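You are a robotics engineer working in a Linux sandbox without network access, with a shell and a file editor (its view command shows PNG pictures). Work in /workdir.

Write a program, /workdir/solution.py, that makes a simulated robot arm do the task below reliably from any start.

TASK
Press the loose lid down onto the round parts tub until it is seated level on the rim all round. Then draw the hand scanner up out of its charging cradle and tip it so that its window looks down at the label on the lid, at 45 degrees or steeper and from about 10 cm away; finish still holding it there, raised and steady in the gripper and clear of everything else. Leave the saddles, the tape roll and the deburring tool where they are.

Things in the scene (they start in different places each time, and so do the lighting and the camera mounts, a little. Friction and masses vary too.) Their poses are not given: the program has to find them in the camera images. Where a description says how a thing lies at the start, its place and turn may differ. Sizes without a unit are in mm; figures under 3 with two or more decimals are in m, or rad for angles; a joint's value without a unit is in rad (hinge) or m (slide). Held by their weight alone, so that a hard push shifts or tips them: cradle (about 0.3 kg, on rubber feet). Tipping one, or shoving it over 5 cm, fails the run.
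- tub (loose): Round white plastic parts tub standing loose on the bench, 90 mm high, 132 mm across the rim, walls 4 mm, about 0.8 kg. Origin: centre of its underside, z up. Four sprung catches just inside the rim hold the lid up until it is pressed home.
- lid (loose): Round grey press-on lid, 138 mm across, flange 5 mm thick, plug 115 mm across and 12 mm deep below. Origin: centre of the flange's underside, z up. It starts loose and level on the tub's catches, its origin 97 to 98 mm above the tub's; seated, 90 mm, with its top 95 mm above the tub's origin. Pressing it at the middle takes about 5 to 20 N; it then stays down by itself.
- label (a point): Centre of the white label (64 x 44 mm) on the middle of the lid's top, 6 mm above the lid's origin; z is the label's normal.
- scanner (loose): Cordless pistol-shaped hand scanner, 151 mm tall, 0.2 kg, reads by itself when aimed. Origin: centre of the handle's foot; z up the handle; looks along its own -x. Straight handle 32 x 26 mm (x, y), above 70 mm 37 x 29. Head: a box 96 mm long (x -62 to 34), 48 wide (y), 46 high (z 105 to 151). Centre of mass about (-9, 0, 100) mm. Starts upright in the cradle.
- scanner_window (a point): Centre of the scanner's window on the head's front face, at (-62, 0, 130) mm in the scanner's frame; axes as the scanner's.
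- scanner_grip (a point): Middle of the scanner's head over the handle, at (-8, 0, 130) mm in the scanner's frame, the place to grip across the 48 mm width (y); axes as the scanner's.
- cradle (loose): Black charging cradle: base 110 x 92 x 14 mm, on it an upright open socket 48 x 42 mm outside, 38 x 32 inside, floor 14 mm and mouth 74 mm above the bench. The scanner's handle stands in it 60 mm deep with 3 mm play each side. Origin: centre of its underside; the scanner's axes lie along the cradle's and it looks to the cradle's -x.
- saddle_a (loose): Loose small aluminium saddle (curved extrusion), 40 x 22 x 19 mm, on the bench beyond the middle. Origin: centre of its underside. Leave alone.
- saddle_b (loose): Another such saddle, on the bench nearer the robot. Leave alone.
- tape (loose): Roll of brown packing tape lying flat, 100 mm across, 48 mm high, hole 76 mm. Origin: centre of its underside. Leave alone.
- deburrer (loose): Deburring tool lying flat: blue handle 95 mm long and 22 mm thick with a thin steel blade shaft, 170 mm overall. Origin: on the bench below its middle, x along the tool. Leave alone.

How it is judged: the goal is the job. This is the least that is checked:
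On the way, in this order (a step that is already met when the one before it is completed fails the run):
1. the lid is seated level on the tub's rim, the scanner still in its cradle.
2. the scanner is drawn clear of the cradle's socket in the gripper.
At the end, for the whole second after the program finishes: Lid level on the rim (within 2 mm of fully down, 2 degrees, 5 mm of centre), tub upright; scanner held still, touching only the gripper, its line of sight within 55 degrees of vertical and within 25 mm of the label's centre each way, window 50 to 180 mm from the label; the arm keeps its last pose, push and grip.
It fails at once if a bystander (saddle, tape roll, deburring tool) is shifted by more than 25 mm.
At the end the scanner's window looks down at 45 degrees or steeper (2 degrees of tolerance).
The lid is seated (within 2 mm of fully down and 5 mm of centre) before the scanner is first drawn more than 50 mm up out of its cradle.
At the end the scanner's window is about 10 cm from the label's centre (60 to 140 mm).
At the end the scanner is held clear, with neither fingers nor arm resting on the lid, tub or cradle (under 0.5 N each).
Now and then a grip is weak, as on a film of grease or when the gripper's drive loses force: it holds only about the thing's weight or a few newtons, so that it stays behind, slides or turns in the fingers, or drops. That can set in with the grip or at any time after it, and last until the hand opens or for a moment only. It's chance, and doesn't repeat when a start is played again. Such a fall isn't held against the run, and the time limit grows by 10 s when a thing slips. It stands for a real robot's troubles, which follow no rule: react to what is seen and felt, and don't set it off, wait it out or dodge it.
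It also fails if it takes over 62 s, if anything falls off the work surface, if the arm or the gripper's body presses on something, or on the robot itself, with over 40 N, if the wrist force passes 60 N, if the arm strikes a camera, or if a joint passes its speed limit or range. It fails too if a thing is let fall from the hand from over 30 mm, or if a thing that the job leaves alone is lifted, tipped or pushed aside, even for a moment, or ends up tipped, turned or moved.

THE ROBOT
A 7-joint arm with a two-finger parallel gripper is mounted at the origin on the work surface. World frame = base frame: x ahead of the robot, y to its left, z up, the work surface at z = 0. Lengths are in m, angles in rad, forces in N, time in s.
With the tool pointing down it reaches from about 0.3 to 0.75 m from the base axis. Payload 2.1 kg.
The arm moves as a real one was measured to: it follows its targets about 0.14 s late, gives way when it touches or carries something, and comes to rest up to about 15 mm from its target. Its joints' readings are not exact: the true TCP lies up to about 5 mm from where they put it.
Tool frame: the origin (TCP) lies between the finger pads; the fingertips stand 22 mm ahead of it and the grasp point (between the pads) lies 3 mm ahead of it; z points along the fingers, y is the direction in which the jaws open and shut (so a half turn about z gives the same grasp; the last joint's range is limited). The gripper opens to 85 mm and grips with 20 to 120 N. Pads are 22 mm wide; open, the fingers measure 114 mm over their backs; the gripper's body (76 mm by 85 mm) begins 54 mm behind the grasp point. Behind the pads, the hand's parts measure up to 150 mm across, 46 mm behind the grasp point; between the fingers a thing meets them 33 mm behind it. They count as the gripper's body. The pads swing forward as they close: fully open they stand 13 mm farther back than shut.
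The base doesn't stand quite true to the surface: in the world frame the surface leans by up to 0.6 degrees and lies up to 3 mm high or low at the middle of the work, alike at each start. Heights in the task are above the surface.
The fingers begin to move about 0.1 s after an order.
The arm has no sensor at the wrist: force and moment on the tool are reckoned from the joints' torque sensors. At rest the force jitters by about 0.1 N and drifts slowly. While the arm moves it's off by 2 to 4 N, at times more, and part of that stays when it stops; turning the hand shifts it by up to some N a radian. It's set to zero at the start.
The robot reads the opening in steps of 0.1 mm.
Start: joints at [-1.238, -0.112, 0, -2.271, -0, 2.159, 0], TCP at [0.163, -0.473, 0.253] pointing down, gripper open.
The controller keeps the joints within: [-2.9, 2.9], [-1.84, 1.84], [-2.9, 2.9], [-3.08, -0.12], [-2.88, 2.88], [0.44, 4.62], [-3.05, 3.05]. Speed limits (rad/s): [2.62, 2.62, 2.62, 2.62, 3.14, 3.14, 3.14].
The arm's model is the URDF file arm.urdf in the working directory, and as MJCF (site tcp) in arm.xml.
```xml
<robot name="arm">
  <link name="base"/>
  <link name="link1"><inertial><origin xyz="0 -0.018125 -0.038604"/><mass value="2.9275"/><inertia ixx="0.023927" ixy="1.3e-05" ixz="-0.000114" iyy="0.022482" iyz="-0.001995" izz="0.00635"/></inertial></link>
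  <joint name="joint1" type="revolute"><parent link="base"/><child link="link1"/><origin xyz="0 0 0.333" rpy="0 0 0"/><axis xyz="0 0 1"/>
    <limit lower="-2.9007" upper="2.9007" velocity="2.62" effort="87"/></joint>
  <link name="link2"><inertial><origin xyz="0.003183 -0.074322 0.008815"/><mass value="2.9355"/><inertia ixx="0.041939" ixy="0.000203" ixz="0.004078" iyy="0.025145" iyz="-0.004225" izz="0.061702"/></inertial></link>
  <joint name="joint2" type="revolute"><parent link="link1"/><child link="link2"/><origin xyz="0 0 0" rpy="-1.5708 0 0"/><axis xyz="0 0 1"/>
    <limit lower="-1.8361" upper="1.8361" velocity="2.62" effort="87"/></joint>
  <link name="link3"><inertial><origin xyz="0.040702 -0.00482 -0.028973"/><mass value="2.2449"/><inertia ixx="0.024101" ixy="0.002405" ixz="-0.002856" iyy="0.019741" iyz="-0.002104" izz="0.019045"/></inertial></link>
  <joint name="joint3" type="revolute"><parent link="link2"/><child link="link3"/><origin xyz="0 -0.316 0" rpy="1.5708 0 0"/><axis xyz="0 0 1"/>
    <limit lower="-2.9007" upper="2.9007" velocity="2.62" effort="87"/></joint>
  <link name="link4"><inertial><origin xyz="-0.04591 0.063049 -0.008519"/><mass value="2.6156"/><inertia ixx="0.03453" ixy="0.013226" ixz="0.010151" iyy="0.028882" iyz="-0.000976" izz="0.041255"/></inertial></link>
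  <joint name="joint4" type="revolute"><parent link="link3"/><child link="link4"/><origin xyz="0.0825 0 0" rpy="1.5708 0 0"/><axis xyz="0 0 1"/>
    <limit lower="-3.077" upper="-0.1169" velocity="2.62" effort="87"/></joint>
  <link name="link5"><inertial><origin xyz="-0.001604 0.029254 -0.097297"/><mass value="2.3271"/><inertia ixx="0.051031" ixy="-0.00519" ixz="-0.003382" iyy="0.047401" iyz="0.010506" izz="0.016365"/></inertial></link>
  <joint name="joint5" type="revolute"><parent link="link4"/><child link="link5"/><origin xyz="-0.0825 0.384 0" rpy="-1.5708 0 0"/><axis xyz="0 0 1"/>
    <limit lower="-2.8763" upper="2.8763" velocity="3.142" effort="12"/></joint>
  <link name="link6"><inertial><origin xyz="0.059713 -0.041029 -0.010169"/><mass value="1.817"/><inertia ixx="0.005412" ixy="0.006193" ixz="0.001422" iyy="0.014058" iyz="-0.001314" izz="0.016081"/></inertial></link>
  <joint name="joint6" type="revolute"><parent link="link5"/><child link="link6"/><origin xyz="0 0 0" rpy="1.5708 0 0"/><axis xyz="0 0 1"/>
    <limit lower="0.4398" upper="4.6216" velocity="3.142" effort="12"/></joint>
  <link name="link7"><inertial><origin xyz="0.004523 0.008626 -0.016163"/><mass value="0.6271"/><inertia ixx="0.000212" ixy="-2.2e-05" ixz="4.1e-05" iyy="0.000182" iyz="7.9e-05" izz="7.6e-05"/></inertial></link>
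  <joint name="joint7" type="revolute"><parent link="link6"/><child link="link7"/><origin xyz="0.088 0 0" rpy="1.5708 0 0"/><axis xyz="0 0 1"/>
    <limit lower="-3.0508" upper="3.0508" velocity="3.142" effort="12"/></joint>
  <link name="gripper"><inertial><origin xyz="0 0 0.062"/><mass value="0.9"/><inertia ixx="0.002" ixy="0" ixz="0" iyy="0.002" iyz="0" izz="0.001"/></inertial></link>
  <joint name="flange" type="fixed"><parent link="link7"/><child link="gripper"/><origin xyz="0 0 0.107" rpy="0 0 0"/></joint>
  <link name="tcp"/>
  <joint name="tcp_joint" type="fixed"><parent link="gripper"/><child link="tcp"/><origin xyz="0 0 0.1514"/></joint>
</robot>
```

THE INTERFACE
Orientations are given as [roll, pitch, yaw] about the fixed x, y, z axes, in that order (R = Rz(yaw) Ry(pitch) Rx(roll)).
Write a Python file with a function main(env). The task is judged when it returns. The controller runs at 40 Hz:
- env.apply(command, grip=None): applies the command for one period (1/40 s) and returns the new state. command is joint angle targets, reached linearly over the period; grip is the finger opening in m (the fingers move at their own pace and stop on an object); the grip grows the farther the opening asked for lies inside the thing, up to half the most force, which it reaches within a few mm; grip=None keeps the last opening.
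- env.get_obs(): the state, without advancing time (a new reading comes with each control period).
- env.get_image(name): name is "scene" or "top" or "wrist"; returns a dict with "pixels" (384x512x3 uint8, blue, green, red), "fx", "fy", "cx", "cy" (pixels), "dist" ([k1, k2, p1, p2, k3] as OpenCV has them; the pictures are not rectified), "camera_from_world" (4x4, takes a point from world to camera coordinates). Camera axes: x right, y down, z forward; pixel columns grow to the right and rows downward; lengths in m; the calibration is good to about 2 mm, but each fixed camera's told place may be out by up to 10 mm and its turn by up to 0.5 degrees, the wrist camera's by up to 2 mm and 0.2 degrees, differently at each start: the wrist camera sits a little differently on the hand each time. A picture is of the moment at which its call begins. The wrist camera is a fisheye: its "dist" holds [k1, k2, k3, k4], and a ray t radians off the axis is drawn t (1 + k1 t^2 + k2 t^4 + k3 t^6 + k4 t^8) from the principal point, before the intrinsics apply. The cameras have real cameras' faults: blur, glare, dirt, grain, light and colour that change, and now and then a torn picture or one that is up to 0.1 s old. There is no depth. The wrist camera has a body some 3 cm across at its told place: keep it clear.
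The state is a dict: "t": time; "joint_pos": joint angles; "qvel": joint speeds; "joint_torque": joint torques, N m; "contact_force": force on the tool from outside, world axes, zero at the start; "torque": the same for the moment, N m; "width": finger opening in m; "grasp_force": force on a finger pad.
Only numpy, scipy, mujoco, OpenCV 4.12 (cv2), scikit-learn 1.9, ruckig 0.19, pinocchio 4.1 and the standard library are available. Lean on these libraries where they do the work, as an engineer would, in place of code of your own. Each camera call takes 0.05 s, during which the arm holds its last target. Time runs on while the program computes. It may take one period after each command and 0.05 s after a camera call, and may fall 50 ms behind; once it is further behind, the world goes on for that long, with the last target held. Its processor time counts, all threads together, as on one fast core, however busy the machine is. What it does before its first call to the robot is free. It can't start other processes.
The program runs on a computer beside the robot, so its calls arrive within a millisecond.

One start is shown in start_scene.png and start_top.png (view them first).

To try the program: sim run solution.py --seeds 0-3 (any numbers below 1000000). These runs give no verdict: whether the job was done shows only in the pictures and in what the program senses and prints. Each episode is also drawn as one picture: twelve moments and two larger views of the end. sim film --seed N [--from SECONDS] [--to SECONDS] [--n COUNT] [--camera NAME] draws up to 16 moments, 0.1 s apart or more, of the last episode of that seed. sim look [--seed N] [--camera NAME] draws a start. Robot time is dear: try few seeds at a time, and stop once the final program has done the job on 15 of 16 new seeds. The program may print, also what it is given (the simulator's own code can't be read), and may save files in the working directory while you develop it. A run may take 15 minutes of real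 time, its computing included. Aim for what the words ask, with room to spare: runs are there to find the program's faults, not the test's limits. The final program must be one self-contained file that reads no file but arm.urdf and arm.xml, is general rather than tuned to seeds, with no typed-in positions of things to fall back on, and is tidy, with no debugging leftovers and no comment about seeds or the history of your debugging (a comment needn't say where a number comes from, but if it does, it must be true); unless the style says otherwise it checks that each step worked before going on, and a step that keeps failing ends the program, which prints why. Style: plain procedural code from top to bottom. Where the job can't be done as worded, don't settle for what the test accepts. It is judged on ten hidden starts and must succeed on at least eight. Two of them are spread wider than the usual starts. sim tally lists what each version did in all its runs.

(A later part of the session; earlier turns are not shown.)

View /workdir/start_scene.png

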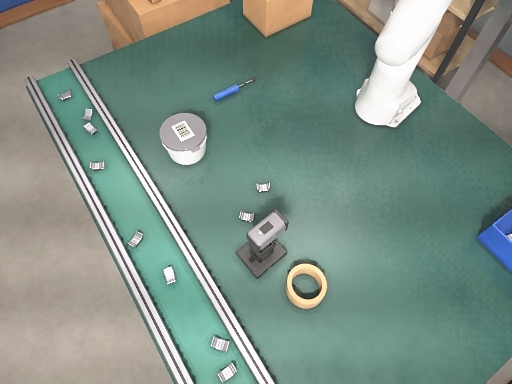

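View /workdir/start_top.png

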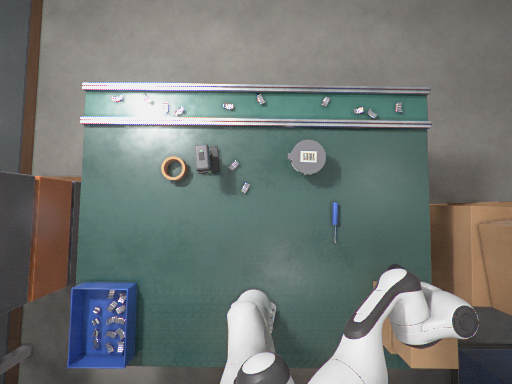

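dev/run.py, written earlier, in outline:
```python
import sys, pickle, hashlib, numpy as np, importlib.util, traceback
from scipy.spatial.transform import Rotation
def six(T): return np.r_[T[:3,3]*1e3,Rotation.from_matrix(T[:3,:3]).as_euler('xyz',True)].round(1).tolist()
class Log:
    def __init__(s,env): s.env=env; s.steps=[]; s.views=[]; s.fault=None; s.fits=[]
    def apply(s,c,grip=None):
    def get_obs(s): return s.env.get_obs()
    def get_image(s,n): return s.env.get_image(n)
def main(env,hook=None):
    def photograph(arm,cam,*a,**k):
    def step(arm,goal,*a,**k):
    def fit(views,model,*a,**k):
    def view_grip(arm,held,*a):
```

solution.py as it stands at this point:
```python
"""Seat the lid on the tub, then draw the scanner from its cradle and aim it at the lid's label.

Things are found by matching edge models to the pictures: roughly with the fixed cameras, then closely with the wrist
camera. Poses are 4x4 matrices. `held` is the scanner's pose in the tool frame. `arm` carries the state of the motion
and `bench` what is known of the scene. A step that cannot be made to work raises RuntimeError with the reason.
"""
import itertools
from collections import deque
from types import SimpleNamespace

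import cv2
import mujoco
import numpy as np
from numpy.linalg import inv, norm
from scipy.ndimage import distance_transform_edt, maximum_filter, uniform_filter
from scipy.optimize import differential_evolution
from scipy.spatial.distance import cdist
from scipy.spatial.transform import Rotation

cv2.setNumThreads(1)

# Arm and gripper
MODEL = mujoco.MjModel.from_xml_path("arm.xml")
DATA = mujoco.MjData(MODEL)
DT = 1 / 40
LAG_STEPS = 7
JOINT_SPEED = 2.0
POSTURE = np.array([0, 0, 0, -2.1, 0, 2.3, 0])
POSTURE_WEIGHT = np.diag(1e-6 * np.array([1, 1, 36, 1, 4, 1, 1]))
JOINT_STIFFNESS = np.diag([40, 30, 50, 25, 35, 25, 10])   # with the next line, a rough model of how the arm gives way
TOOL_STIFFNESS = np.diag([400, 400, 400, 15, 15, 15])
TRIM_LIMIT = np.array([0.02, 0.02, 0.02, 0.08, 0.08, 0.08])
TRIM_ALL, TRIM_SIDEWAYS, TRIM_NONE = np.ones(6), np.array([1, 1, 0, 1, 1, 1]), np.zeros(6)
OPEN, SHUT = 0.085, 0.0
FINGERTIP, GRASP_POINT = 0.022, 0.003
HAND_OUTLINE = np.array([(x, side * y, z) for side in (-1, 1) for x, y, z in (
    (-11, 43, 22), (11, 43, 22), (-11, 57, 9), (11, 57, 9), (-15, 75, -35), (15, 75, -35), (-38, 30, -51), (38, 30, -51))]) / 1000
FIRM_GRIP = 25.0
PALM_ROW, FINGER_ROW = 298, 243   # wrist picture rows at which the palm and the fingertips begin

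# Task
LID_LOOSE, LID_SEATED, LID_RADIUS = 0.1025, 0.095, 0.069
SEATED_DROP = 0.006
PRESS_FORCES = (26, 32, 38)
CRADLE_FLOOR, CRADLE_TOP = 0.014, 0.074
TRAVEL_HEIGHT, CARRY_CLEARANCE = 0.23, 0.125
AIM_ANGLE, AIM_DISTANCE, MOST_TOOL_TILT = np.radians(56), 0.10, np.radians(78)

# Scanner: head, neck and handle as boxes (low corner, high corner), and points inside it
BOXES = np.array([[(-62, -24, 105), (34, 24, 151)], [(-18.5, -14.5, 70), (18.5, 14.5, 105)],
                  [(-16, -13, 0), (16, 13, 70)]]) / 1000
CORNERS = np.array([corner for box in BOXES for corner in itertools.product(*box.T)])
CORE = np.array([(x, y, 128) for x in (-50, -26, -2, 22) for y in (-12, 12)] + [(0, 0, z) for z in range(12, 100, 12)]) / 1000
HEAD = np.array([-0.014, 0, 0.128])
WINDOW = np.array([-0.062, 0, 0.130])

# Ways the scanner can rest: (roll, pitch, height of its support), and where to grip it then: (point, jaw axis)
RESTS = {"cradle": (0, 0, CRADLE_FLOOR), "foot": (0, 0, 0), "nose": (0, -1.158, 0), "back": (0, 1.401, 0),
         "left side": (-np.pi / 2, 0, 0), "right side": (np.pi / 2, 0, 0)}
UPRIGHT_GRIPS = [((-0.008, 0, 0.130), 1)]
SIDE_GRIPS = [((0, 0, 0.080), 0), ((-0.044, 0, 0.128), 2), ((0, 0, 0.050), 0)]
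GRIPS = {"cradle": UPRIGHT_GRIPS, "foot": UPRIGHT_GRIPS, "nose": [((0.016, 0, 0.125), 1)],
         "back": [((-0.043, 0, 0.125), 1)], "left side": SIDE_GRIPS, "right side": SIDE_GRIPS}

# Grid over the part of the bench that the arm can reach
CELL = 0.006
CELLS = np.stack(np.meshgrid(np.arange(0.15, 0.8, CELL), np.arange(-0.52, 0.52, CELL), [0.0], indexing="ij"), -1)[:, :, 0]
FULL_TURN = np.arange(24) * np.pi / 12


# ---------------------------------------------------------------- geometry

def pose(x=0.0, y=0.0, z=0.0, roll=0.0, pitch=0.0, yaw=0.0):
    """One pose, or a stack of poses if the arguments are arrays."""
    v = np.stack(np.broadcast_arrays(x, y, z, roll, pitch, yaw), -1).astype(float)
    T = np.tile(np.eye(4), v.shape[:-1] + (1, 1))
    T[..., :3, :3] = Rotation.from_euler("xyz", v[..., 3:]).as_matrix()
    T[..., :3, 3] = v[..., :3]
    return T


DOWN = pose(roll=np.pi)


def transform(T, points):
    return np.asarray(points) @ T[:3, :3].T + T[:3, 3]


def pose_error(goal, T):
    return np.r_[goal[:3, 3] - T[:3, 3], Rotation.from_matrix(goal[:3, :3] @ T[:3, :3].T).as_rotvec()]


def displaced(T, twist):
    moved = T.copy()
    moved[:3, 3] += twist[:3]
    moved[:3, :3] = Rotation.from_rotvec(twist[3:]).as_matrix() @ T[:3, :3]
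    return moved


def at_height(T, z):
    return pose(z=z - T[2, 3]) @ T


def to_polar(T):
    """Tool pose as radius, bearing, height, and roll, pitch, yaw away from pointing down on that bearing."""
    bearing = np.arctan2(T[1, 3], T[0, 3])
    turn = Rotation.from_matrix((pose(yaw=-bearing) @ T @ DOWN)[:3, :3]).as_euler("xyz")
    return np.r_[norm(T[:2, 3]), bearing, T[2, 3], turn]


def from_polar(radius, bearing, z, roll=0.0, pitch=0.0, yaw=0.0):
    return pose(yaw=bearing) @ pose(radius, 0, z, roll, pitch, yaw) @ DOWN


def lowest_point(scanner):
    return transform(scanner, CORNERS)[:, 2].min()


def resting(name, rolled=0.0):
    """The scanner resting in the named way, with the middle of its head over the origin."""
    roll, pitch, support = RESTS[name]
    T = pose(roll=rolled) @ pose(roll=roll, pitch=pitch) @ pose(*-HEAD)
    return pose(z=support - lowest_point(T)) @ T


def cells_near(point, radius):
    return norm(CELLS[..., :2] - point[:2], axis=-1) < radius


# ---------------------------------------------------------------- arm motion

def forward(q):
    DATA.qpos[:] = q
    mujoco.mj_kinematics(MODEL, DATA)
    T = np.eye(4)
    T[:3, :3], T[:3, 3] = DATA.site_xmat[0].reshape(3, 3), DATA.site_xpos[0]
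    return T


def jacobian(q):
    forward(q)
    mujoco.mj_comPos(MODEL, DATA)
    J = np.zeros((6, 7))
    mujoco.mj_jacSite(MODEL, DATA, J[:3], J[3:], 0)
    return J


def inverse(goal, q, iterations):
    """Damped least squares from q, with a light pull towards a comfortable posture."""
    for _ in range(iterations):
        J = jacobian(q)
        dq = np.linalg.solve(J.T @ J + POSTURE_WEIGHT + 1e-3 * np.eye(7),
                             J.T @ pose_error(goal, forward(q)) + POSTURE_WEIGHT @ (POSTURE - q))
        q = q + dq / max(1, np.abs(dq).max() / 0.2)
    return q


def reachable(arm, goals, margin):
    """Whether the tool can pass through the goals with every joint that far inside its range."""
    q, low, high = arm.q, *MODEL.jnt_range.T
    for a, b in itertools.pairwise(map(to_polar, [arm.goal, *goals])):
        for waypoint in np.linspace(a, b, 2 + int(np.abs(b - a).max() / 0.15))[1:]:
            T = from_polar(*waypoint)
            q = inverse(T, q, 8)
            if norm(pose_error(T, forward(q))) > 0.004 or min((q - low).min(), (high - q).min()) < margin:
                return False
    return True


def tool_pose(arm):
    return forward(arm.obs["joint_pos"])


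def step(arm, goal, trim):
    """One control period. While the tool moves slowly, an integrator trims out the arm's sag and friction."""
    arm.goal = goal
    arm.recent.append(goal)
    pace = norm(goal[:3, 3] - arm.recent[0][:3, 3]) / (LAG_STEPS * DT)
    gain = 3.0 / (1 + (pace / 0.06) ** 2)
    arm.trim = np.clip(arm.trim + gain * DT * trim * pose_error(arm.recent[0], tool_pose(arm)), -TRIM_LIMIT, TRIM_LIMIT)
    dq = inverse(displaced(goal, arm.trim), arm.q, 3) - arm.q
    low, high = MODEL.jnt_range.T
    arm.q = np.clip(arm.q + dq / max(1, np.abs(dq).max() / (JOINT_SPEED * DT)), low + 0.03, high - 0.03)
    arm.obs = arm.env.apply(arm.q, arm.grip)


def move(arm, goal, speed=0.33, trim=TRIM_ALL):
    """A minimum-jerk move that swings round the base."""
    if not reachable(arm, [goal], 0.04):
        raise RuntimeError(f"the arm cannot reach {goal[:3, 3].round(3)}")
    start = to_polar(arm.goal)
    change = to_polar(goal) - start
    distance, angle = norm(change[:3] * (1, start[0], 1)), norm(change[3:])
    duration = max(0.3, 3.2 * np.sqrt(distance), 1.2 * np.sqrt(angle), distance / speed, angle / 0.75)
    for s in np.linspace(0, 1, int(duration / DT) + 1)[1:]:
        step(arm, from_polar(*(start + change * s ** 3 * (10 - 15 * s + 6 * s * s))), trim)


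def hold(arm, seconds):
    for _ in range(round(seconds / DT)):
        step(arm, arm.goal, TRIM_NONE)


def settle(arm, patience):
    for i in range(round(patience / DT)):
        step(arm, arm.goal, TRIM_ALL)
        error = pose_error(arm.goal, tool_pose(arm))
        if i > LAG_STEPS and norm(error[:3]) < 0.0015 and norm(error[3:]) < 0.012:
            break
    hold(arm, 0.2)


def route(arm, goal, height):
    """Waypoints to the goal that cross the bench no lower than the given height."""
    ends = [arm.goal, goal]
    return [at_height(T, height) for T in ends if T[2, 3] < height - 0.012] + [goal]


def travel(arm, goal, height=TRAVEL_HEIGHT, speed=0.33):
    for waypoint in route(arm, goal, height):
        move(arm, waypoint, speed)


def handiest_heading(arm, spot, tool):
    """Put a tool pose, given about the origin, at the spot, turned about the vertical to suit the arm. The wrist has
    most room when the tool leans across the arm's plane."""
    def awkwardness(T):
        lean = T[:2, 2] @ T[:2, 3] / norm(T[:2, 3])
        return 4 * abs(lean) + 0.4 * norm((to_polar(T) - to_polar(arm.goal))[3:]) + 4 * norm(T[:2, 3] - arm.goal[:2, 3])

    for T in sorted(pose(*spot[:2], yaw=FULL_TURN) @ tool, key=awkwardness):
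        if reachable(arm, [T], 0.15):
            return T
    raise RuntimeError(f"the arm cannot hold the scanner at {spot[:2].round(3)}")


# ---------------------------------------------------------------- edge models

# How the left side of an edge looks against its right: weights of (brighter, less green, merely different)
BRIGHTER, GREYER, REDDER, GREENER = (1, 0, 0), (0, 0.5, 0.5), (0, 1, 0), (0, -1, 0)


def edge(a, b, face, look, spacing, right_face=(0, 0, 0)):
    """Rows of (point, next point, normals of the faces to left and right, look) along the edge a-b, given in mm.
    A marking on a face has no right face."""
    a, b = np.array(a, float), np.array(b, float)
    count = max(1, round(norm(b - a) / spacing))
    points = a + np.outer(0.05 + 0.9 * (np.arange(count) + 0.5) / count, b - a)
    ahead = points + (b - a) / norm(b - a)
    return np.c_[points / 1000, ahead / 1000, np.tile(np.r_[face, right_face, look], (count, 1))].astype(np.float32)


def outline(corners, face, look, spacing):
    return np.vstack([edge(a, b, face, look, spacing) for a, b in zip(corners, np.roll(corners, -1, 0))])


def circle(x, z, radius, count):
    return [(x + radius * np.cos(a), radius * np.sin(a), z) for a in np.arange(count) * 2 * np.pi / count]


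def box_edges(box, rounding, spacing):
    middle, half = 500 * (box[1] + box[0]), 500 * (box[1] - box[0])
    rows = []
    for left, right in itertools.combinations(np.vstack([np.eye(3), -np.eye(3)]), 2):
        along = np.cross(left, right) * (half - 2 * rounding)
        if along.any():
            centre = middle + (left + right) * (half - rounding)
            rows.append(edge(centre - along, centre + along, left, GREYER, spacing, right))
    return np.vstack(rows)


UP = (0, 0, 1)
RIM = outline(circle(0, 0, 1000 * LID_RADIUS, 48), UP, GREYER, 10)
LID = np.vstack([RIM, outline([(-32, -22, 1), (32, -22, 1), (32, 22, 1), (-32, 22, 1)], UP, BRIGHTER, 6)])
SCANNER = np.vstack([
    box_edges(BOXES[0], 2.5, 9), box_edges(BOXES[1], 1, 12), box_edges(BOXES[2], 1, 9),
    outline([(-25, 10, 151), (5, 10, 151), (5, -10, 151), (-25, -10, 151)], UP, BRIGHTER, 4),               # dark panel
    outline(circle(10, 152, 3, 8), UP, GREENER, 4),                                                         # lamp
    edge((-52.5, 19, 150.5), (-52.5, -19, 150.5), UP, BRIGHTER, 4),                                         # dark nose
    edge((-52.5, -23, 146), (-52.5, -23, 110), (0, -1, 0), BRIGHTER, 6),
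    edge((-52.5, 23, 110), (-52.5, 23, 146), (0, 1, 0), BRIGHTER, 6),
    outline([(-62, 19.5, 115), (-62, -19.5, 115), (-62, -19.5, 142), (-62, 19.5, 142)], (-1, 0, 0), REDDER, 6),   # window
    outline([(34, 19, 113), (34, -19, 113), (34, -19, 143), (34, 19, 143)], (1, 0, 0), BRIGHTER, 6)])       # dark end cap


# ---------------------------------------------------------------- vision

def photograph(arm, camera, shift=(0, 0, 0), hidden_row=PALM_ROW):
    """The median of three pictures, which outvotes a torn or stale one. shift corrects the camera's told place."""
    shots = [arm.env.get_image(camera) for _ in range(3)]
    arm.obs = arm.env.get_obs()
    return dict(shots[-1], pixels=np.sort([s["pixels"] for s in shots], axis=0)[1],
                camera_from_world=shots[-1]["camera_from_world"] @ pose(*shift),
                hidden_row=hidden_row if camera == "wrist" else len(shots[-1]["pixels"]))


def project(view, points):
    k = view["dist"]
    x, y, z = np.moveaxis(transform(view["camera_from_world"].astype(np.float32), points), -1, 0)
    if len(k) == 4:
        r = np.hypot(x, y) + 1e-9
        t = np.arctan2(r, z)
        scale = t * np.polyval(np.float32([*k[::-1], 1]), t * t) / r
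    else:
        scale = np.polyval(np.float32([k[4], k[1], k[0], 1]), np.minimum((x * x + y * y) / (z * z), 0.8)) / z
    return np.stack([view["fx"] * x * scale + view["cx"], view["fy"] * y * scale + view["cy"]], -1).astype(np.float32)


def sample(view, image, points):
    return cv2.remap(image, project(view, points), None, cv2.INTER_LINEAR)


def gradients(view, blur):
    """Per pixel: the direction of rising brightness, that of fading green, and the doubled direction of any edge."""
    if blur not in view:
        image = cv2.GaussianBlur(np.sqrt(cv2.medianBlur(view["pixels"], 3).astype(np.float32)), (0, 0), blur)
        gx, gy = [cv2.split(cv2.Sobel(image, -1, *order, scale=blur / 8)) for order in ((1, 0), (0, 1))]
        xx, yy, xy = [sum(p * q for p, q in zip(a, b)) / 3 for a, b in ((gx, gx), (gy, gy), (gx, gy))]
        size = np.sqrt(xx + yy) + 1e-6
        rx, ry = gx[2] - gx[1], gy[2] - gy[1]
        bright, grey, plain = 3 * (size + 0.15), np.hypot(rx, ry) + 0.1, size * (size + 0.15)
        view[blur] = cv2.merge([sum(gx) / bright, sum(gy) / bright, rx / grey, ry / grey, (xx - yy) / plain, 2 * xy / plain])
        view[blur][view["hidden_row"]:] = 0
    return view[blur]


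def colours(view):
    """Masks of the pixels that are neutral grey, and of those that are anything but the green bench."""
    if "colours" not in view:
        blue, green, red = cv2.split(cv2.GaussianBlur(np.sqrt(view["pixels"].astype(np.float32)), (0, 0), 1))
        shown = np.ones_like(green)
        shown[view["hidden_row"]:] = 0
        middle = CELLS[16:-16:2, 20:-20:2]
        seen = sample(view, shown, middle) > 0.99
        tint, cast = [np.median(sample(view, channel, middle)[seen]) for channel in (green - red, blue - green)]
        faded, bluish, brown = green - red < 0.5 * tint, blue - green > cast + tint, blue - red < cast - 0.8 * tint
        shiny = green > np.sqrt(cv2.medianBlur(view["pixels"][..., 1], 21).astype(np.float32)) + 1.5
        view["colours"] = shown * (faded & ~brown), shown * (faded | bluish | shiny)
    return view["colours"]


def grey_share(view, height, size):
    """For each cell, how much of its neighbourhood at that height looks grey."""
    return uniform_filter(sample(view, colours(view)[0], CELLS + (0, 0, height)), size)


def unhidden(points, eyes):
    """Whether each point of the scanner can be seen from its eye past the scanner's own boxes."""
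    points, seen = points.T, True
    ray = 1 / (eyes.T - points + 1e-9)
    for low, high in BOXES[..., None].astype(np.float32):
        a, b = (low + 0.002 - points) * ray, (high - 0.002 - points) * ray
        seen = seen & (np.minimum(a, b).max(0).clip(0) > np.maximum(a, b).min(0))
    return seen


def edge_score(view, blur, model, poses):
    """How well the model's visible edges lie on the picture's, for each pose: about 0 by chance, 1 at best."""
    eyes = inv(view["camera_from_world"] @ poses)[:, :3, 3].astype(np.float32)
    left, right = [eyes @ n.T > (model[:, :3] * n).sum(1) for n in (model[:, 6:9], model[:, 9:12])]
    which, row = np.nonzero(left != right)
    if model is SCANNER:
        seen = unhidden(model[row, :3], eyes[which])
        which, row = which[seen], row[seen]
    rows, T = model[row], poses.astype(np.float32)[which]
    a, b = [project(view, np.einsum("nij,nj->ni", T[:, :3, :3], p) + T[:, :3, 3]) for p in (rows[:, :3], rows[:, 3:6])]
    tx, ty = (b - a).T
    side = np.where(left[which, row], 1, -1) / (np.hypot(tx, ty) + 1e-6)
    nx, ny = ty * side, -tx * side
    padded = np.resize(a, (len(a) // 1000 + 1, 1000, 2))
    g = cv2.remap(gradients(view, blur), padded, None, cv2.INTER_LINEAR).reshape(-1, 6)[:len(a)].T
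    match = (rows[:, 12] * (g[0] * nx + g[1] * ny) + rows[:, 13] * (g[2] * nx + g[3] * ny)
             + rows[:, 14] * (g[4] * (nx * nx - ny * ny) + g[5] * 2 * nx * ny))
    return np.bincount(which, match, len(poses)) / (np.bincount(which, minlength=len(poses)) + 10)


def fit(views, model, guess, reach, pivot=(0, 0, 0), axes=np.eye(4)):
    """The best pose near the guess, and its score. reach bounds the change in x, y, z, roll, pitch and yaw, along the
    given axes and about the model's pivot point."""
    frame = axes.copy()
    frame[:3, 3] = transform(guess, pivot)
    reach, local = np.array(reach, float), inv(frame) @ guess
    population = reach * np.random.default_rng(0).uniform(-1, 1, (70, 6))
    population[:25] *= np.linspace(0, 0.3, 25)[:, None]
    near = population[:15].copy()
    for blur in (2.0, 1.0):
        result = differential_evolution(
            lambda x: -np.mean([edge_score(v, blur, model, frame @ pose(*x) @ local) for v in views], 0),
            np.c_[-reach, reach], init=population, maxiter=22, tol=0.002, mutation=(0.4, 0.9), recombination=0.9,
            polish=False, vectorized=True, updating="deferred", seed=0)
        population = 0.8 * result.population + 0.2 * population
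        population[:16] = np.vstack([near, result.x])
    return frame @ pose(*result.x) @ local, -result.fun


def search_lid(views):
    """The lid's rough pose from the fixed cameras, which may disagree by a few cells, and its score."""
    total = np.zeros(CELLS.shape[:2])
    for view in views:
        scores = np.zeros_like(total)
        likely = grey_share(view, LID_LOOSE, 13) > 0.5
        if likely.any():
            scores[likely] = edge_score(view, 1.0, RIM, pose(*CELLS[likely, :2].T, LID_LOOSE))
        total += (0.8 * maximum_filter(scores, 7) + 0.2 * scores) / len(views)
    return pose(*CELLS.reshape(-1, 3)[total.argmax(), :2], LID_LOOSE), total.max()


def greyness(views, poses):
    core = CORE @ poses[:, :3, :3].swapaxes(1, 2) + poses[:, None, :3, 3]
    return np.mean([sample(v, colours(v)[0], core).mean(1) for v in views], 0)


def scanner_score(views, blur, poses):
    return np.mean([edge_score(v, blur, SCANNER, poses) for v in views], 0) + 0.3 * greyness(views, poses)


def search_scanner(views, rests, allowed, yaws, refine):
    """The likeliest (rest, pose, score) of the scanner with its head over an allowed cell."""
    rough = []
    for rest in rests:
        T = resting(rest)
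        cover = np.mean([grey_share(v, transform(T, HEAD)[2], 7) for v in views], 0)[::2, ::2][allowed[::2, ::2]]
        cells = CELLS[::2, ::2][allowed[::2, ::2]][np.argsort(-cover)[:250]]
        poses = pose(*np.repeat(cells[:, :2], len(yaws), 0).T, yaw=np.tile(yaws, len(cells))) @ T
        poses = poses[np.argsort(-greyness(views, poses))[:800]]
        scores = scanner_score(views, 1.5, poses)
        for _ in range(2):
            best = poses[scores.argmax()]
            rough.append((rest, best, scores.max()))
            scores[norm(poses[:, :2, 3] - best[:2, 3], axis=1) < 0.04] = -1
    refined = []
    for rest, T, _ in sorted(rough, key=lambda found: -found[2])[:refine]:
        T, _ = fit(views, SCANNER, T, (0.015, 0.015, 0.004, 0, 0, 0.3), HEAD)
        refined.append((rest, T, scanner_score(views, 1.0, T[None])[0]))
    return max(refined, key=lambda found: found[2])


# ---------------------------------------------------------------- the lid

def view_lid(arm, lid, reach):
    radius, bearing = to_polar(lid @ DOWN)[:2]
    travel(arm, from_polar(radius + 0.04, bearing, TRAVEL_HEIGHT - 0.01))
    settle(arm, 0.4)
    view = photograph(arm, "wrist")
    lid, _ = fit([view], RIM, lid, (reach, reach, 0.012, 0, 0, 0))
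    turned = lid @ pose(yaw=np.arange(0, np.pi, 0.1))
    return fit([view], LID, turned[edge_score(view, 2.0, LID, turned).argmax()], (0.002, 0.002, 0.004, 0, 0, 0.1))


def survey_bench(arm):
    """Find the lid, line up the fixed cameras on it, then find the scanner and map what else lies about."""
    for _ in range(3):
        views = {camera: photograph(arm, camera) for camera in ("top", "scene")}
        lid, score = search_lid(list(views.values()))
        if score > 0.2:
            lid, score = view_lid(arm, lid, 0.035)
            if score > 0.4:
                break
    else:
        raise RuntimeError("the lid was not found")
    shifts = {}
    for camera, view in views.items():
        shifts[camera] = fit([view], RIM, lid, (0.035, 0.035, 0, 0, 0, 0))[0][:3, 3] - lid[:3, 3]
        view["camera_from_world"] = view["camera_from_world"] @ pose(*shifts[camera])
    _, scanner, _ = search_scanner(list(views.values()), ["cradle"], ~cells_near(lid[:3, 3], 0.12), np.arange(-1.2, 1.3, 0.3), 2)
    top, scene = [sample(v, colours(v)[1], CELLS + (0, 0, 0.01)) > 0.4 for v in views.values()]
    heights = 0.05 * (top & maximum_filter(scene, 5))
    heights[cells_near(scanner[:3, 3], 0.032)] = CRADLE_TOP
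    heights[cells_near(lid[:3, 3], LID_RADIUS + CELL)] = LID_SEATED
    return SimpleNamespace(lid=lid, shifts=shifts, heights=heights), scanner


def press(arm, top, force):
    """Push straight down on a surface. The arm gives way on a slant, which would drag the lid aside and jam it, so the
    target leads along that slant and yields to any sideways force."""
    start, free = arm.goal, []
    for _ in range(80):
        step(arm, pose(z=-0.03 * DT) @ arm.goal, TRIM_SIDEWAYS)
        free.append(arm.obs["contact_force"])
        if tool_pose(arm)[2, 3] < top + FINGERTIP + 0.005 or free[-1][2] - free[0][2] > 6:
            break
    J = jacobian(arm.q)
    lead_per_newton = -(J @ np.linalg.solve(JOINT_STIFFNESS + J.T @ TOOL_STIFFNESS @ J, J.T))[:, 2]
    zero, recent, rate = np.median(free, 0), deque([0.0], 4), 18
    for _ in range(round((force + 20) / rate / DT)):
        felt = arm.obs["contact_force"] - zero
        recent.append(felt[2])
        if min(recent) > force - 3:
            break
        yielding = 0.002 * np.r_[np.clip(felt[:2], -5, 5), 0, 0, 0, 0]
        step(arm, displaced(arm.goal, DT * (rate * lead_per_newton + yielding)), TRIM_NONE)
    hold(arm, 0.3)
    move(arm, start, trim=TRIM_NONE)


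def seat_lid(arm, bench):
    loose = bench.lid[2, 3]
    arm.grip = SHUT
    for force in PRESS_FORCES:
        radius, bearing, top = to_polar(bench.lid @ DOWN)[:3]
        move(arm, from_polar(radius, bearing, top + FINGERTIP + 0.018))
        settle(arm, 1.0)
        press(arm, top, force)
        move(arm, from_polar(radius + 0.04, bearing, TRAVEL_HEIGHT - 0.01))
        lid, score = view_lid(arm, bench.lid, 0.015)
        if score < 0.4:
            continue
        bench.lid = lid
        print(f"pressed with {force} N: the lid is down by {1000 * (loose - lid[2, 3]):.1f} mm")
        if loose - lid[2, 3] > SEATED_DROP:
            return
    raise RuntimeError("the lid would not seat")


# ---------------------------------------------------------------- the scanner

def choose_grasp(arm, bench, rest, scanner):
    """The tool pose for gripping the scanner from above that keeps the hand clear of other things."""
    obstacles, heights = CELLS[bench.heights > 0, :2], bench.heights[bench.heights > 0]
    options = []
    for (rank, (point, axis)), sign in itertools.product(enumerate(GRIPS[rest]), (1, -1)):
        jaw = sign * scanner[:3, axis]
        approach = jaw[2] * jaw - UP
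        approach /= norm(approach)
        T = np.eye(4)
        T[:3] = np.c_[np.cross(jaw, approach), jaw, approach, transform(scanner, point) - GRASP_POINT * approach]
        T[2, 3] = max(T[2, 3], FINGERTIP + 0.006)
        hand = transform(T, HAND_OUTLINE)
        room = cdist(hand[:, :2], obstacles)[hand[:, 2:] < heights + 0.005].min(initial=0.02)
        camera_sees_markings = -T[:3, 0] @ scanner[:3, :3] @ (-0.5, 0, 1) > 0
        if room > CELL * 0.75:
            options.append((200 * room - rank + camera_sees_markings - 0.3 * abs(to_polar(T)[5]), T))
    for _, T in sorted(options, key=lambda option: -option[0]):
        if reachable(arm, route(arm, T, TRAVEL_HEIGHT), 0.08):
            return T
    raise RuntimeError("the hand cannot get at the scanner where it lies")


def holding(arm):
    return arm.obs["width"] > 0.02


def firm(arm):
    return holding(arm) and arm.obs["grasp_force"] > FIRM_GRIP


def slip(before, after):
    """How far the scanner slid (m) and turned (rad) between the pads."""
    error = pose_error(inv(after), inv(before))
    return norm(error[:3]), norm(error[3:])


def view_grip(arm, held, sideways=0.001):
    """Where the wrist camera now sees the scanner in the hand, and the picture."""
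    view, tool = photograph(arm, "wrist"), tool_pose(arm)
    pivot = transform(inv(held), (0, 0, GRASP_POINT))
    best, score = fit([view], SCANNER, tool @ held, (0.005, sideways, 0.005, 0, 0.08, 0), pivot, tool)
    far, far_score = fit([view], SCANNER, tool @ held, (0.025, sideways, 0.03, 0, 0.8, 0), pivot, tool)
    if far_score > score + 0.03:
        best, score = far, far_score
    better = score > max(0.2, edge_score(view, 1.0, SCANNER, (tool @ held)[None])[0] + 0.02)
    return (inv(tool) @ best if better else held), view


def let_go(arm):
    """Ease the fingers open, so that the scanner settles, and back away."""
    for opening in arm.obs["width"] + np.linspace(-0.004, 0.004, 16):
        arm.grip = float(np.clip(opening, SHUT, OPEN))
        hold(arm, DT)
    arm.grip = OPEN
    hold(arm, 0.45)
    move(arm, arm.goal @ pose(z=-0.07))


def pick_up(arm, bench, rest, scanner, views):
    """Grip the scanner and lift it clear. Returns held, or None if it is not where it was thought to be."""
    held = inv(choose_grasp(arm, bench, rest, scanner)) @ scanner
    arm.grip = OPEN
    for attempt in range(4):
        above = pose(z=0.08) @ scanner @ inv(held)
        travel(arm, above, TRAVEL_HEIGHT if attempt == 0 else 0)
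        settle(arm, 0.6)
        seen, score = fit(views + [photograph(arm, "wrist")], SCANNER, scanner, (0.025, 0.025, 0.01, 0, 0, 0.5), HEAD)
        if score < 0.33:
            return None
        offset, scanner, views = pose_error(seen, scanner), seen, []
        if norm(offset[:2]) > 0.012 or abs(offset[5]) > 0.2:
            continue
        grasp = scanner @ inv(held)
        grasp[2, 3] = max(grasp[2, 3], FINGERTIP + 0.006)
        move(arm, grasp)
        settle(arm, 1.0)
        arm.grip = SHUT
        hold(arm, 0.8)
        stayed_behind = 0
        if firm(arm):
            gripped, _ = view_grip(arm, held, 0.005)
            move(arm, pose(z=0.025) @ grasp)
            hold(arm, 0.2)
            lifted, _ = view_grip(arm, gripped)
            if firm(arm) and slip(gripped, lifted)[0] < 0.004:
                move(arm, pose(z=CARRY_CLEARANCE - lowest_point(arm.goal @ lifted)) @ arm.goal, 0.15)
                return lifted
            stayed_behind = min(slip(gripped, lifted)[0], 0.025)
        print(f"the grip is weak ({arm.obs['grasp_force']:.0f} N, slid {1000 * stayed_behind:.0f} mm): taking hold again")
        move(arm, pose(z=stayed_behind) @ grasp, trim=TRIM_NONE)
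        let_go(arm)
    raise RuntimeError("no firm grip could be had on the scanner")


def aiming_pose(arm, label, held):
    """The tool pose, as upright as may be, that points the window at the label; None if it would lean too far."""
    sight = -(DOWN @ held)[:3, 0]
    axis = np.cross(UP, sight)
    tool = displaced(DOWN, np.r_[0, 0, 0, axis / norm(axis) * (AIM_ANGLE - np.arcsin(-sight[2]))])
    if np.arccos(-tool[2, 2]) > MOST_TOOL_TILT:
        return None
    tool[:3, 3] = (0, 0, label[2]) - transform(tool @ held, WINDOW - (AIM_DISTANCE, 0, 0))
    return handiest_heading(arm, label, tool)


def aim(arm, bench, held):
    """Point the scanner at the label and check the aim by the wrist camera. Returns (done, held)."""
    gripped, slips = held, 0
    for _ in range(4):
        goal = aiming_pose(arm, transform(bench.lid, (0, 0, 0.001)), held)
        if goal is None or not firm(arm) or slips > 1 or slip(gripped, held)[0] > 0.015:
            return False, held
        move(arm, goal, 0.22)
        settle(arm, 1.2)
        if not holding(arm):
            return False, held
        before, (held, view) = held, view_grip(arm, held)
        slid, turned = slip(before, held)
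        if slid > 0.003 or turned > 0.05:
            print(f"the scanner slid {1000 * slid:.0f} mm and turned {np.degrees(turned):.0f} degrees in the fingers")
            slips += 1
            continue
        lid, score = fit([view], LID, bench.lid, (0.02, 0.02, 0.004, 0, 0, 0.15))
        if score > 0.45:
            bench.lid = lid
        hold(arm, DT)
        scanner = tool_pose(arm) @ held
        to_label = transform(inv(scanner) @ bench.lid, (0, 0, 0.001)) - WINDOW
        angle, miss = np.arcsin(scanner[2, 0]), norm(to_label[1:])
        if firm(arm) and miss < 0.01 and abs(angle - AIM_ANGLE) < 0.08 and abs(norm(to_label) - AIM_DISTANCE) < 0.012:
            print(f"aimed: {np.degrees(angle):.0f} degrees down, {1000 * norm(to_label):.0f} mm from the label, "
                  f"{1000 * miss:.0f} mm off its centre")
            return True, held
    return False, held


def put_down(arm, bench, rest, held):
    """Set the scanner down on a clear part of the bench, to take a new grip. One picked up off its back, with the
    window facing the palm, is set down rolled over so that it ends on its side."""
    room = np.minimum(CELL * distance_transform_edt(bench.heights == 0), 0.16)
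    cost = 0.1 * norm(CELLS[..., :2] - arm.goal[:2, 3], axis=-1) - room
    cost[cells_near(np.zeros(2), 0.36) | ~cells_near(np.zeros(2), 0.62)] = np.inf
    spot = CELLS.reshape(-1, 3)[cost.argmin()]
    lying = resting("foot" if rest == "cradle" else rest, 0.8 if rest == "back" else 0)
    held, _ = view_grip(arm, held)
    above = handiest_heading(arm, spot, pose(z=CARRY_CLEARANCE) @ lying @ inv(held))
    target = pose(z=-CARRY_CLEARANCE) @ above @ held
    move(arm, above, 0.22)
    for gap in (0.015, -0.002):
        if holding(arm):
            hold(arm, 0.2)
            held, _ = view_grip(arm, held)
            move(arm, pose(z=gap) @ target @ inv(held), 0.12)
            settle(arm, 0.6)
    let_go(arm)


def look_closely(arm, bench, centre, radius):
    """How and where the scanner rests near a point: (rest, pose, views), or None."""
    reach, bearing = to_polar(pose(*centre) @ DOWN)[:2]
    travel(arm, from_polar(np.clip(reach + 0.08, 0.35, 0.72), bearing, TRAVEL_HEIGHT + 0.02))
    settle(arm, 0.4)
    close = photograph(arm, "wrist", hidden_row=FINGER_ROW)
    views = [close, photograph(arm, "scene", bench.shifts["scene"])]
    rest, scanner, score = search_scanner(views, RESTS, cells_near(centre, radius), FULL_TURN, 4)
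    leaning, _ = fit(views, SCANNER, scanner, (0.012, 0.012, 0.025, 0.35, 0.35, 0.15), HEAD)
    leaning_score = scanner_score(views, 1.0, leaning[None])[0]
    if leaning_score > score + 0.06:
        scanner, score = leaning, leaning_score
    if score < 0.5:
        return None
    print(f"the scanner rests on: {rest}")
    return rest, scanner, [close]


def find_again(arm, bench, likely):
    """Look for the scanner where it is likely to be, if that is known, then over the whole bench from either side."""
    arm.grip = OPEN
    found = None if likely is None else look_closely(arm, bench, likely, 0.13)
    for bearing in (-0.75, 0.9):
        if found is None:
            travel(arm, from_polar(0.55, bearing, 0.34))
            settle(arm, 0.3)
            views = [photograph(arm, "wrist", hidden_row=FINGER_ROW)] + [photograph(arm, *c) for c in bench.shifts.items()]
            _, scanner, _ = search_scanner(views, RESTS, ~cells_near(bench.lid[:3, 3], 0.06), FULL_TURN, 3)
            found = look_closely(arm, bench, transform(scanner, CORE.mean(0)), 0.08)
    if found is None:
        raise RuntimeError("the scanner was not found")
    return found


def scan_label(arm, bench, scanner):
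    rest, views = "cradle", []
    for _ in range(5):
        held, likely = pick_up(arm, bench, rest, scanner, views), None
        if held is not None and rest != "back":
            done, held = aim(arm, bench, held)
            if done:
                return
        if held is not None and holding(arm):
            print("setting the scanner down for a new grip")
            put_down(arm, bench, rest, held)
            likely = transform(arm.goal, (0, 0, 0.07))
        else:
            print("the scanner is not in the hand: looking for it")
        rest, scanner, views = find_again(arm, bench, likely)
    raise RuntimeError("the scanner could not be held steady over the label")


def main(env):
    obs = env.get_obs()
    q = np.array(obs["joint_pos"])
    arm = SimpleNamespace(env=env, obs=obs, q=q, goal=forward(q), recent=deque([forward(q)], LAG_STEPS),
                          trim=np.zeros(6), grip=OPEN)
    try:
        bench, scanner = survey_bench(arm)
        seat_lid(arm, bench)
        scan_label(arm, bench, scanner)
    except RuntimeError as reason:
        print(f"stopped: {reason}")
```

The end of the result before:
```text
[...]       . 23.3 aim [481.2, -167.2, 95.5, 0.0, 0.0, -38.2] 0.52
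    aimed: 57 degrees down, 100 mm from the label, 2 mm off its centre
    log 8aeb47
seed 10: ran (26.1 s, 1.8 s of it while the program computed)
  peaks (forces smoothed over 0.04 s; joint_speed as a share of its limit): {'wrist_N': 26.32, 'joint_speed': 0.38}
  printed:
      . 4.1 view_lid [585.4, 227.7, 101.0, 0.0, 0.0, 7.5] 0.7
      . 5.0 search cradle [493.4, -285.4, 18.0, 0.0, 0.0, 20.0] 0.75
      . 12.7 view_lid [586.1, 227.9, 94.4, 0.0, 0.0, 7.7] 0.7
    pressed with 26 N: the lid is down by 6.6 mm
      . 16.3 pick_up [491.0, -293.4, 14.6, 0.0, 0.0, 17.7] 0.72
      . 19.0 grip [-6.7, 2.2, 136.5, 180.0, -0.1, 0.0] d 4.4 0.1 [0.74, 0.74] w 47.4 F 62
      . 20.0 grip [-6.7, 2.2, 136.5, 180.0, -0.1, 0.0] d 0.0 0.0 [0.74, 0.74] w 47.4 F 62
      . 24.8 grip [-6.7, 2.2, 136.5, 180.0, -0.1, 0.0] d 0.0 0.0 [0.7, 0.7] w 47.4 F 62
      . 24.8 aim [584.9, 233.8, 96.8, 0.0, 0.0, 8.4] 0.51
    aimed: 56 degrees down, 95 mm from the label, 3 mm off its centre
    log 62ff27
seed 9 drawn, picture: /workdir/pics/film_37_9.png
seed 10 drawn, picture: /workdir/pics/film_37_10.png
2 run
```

```bash
cd /workdir; sed -i 's/UPRIGHT_GRIPS = \[((-0.008, 0, 0.130), 1)\]/UPRIGHT_GRIPS = [((-0.008, 0, 0.129), 1)]/' solution.py
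cat > dev/faults.py <<'E'
def make(delay,length,opening,spoof):
    def hook(sol,L):
        S={'t0':None,'over':False}; aim=sol.aim
        def aim2(arm,*a):
            if S['t0'] is None: S['t0']=arm.obs['t']+delay
            return aim(arm,*a)
        sol.aim=aim2
        def active():
            t=L.env.get_obs()['t']; return S['t0'] is not None and not S['over'] and S['t0']<t<S['t0']+length
        def fault(g):
            if active():
                if g>.055: S['over']=True
                return max(g,opening)
            return g
        L.fault=fault
        if spoof:
            firm=sol.firm
            sol.firm=lambda arm: sol.holding(arm) if active() else firm(arm)
    return hook
E
mk(){ printf "import sys; sys.path.insert(0,'/workdir/dev')\nimport run, faults\ndef main(env): run.main(env,faults.make($2))\n" > dev/f$1.py; }
mk A "0.8,0.6,0.06,False"; mk B "2.8,0.6,0.06,False"; mk C "0.8,99,0.0476,True"; mk D "0.8,99,0.0476,False"
sim run dev/fA.py --seeds 11; sim run dev/fB.py --seeds 12; sim run dev/fC.py --seeds 14
```

```text
seed 11: ran (63.01 s, 9.73 s of it while the program computed)
  peaks (forces smoothed over 0.04 s; joint_speed as a share of its limit): {'wrist_N': 27.8, 'joint_speed': 0.64}
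  printed:
      . 4.2 view_lid [467.1, 273.2, 101.1, 0.0, 0.0, 151.0] 0.71
      . 4.9 search cradle [579.5, -143.7, 11.3, 0.0, 0.0, -18.5] 0.67
      . 12.3 view_lid [467.5, 272.8, 94.5, 0.0, 0.0, 150.7] 0.71
    pressed with 26 N: the lid is down by 6.5 mm
      . 15.5 pick_up [576.5, -146.5, 14.5, 0.0, 0.0, -19.4] 0.69
      . 18.5 grip [-9.4, 0.6, 135.1, 180.0, -1.0, 0.0] d 3.5 1.0 [0.7, 0.7] w 47.4 F 63
      . 19.5 grip [-9.4, 0.6, 135.1, 180.0, -1.0, 0.0] d 0.0 0.0 [0.7, 0.7] w 47.4 F 62
    the scanner is not in the hand: looking for it
      . 29.8 search right side [534.1, 8.7, 23.0, 90.0, 0.0, -99.3] 0.68
      . 34.2 search right side [534.3, 3.0, 20.4, 90.0, 0.0, -102.1] 0.69
      . 34.3 look_closely [529.9, 4.2, 45.0, 99.4, -0.0, -102.1] 0.43
    the scanner rests on: right side
      . 37.4 pick_up [532.5, 4.0, 24.1, 90.0, 0.0, -101.3] 0.33
    the scanner is not in the hand: looking for it
      . 43.2 search right side [533.8, 8.3, 22.0, 90.0, 0.0, -99.4] 0.68
      . 47.6 search right side [534.4, 3.5, 20.4, 90.0, 0.0, -101.8] 0.69
      . 47.8 look_closely [532.5, 3.2, 41.9, 100.0, -0.8, -102.3] 0.42
    the scanner rests on: right side
      . 50.9 pick_up [526.9, 5.1, 30.3, 90.0, 0.0, -100.4] 0.37
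      . 54.3 grip [0.7, 22.9, 89.2, 180.0, 77.8, 90.0] d 17.9 12.2 [0.18, 0.27] w 35.8 F 62
      . 55.3 grip [0.7, 22.9, 89.2, 180.0, 77.8, 90.0] d 0.0 0.0 [0.27, 0.27] w 35.8 F 62
      . 59.7 grip [1.4, 13.8, 87.1, 0.0, 88.3, -90.0] d 9.3 13.9 [0.17, 0.22] w 35.8 F 62
    the scanner slid 9 mm and turned 14 degrees in the fingers
      . 61.6 grip [1.4, 13.8, 87.1, 0.0, 88.3, -90.0] d 0.0 0.0 [0.23, 0.23] w 35.8 F 62
      . 61.6 aim [467.6, 271.3, 95.5, 0.0, 0.0, 151.8] 0.69
    aimed: 56 degrees down, 99 mm from the label, 1 mm off its centre
    log a62c62
seed 11 drawn, picture: /workdir/pics/film_38_11.png
1 run
seed 12: ran (49.68 s, 8.1 s of it while the program computed)
  peaks (forces smoothed over 0.04 s; joint_speed as a share of its limit): {'wrist_N': 24.91, 'joint_speed': 0.65}
  printed:
      . 3.2 view_lid [535.8, -220.3, 102.7, 0.0, 0.0, 42.3] 0.69
      . 3.7 search cradle [493.1, 222.2, 12.7, 0.0, 0.0, -22.0] 0.72
      . 11.2 view_lid [536.3, -220.2, 95.7, 0.0, 0.0, 42.8] 0.7
    pressed with 26 N: the lid is down by 6.9 mm
      . 14.5 pick_up [491.1, 227.8, 16.6, 0.0, 0.0, -19.8] 0.67
      . 17.6 grip [-8.3, 1.1, 134.0, 180.0, -0.9, 0.0] d 2.3 0.9 [0.69, 0.69] w 47.4 F 62
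      . 18.7 grip [-8.3, 1.1, 134.0, 180.0, -0.9, 0.0] d 0.0 0.0 [0.69, 0.69] w 47.4 F 62
    the scanner is not in the hand: looking for it
      . 28.9 search right side [829.2, 133.4, 27.5, 90.0, 0.0, -67.9] 0.63
      . 33.3 search back [787.3, 238.1, 15.5, 0.0, 80.3, -99.6] 0.57
      . 33.7 look_closely [779.1, 244.4, 23.3, -37.2, 85.0, -132.4] 0.31
    the scanner rests on: back
      . 37.4 pick_up [786.5, 240.9, 5.7, 0.0, 80.3, -96.9] 0.21
    the scanner is not in the hand: looking for it
      . 43.6 search right side [828.5, 135.4, 27.4, 90.0, 0.0, -66.6] 0.63
      . 48.1 search right side [830.5, 140.4, 24.5, 90.0, 0.0, -66.4] 0.65
      . 48.4 look_closely [824.6, 134.0, -2.6, 74.0, 0.0, -68.0] 0.42
    the scanner rests on: right side
    stopped: the hand cannot get at the scanner where it lies
    log 997660
seed 12 drawn, picture: /workdir/pics/film_39_12.png
1 run
seed 14: ran (25.57 s, 1.68 s of it while the program computed)
  peaks (forces smoothed over 0.04 s; joint_speed as a share of its limit): {'wrist_N': 26.41, 'joint_speed': 0.65}
  printed:
      . 3.4 view_lid [595.2, -246.4, 101.6, 0.0, 0.0, 61.1] 0.65
      . 4.0 search cradle [486.4, 191.7, 18.0, 0.0, 0.0, 8.8] 0.75
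      . 11.5 view_lid [596.0, -246.5, 94.4, 0.0, 0.0, 61.9] 0.64
    pressed with 26 N: the lid is down by 7.2 mm
      . 14.8 pick_up [484.9, 198.1, 16.2, 0.0, 0.0, 10.4] 0.66
      . 17.9 grip [-7.6, 0.7, 133.3, 180.0, -0.8, 0.0] d 1.5 0.8 [0.67, 0.67] w 47.4 F 62
      . 18.9 grip [-7.6, 0.7, 133.3, 180.0, -0.8, 0.0] d 0.0 0.0 [0.67, 0.67] w 47.4 F 62
      . 24.2 grip [-7.3, 0.3, 134.7, 180.0, -1.8, 0.0] d 1.4 1.0 [0.7, 0.7] w 47.7 F 31
      . 24.2 aim [596.7, -244.4, 97.5, 0.0, 0.0, 61.6] 0.55
    aimed: 55 degrees down, 96 mm from the label, 2 mm off its centre
    log f6c132
seed 14 drawn, picture: /workdir/pics/film_40_14.png
1 run
```

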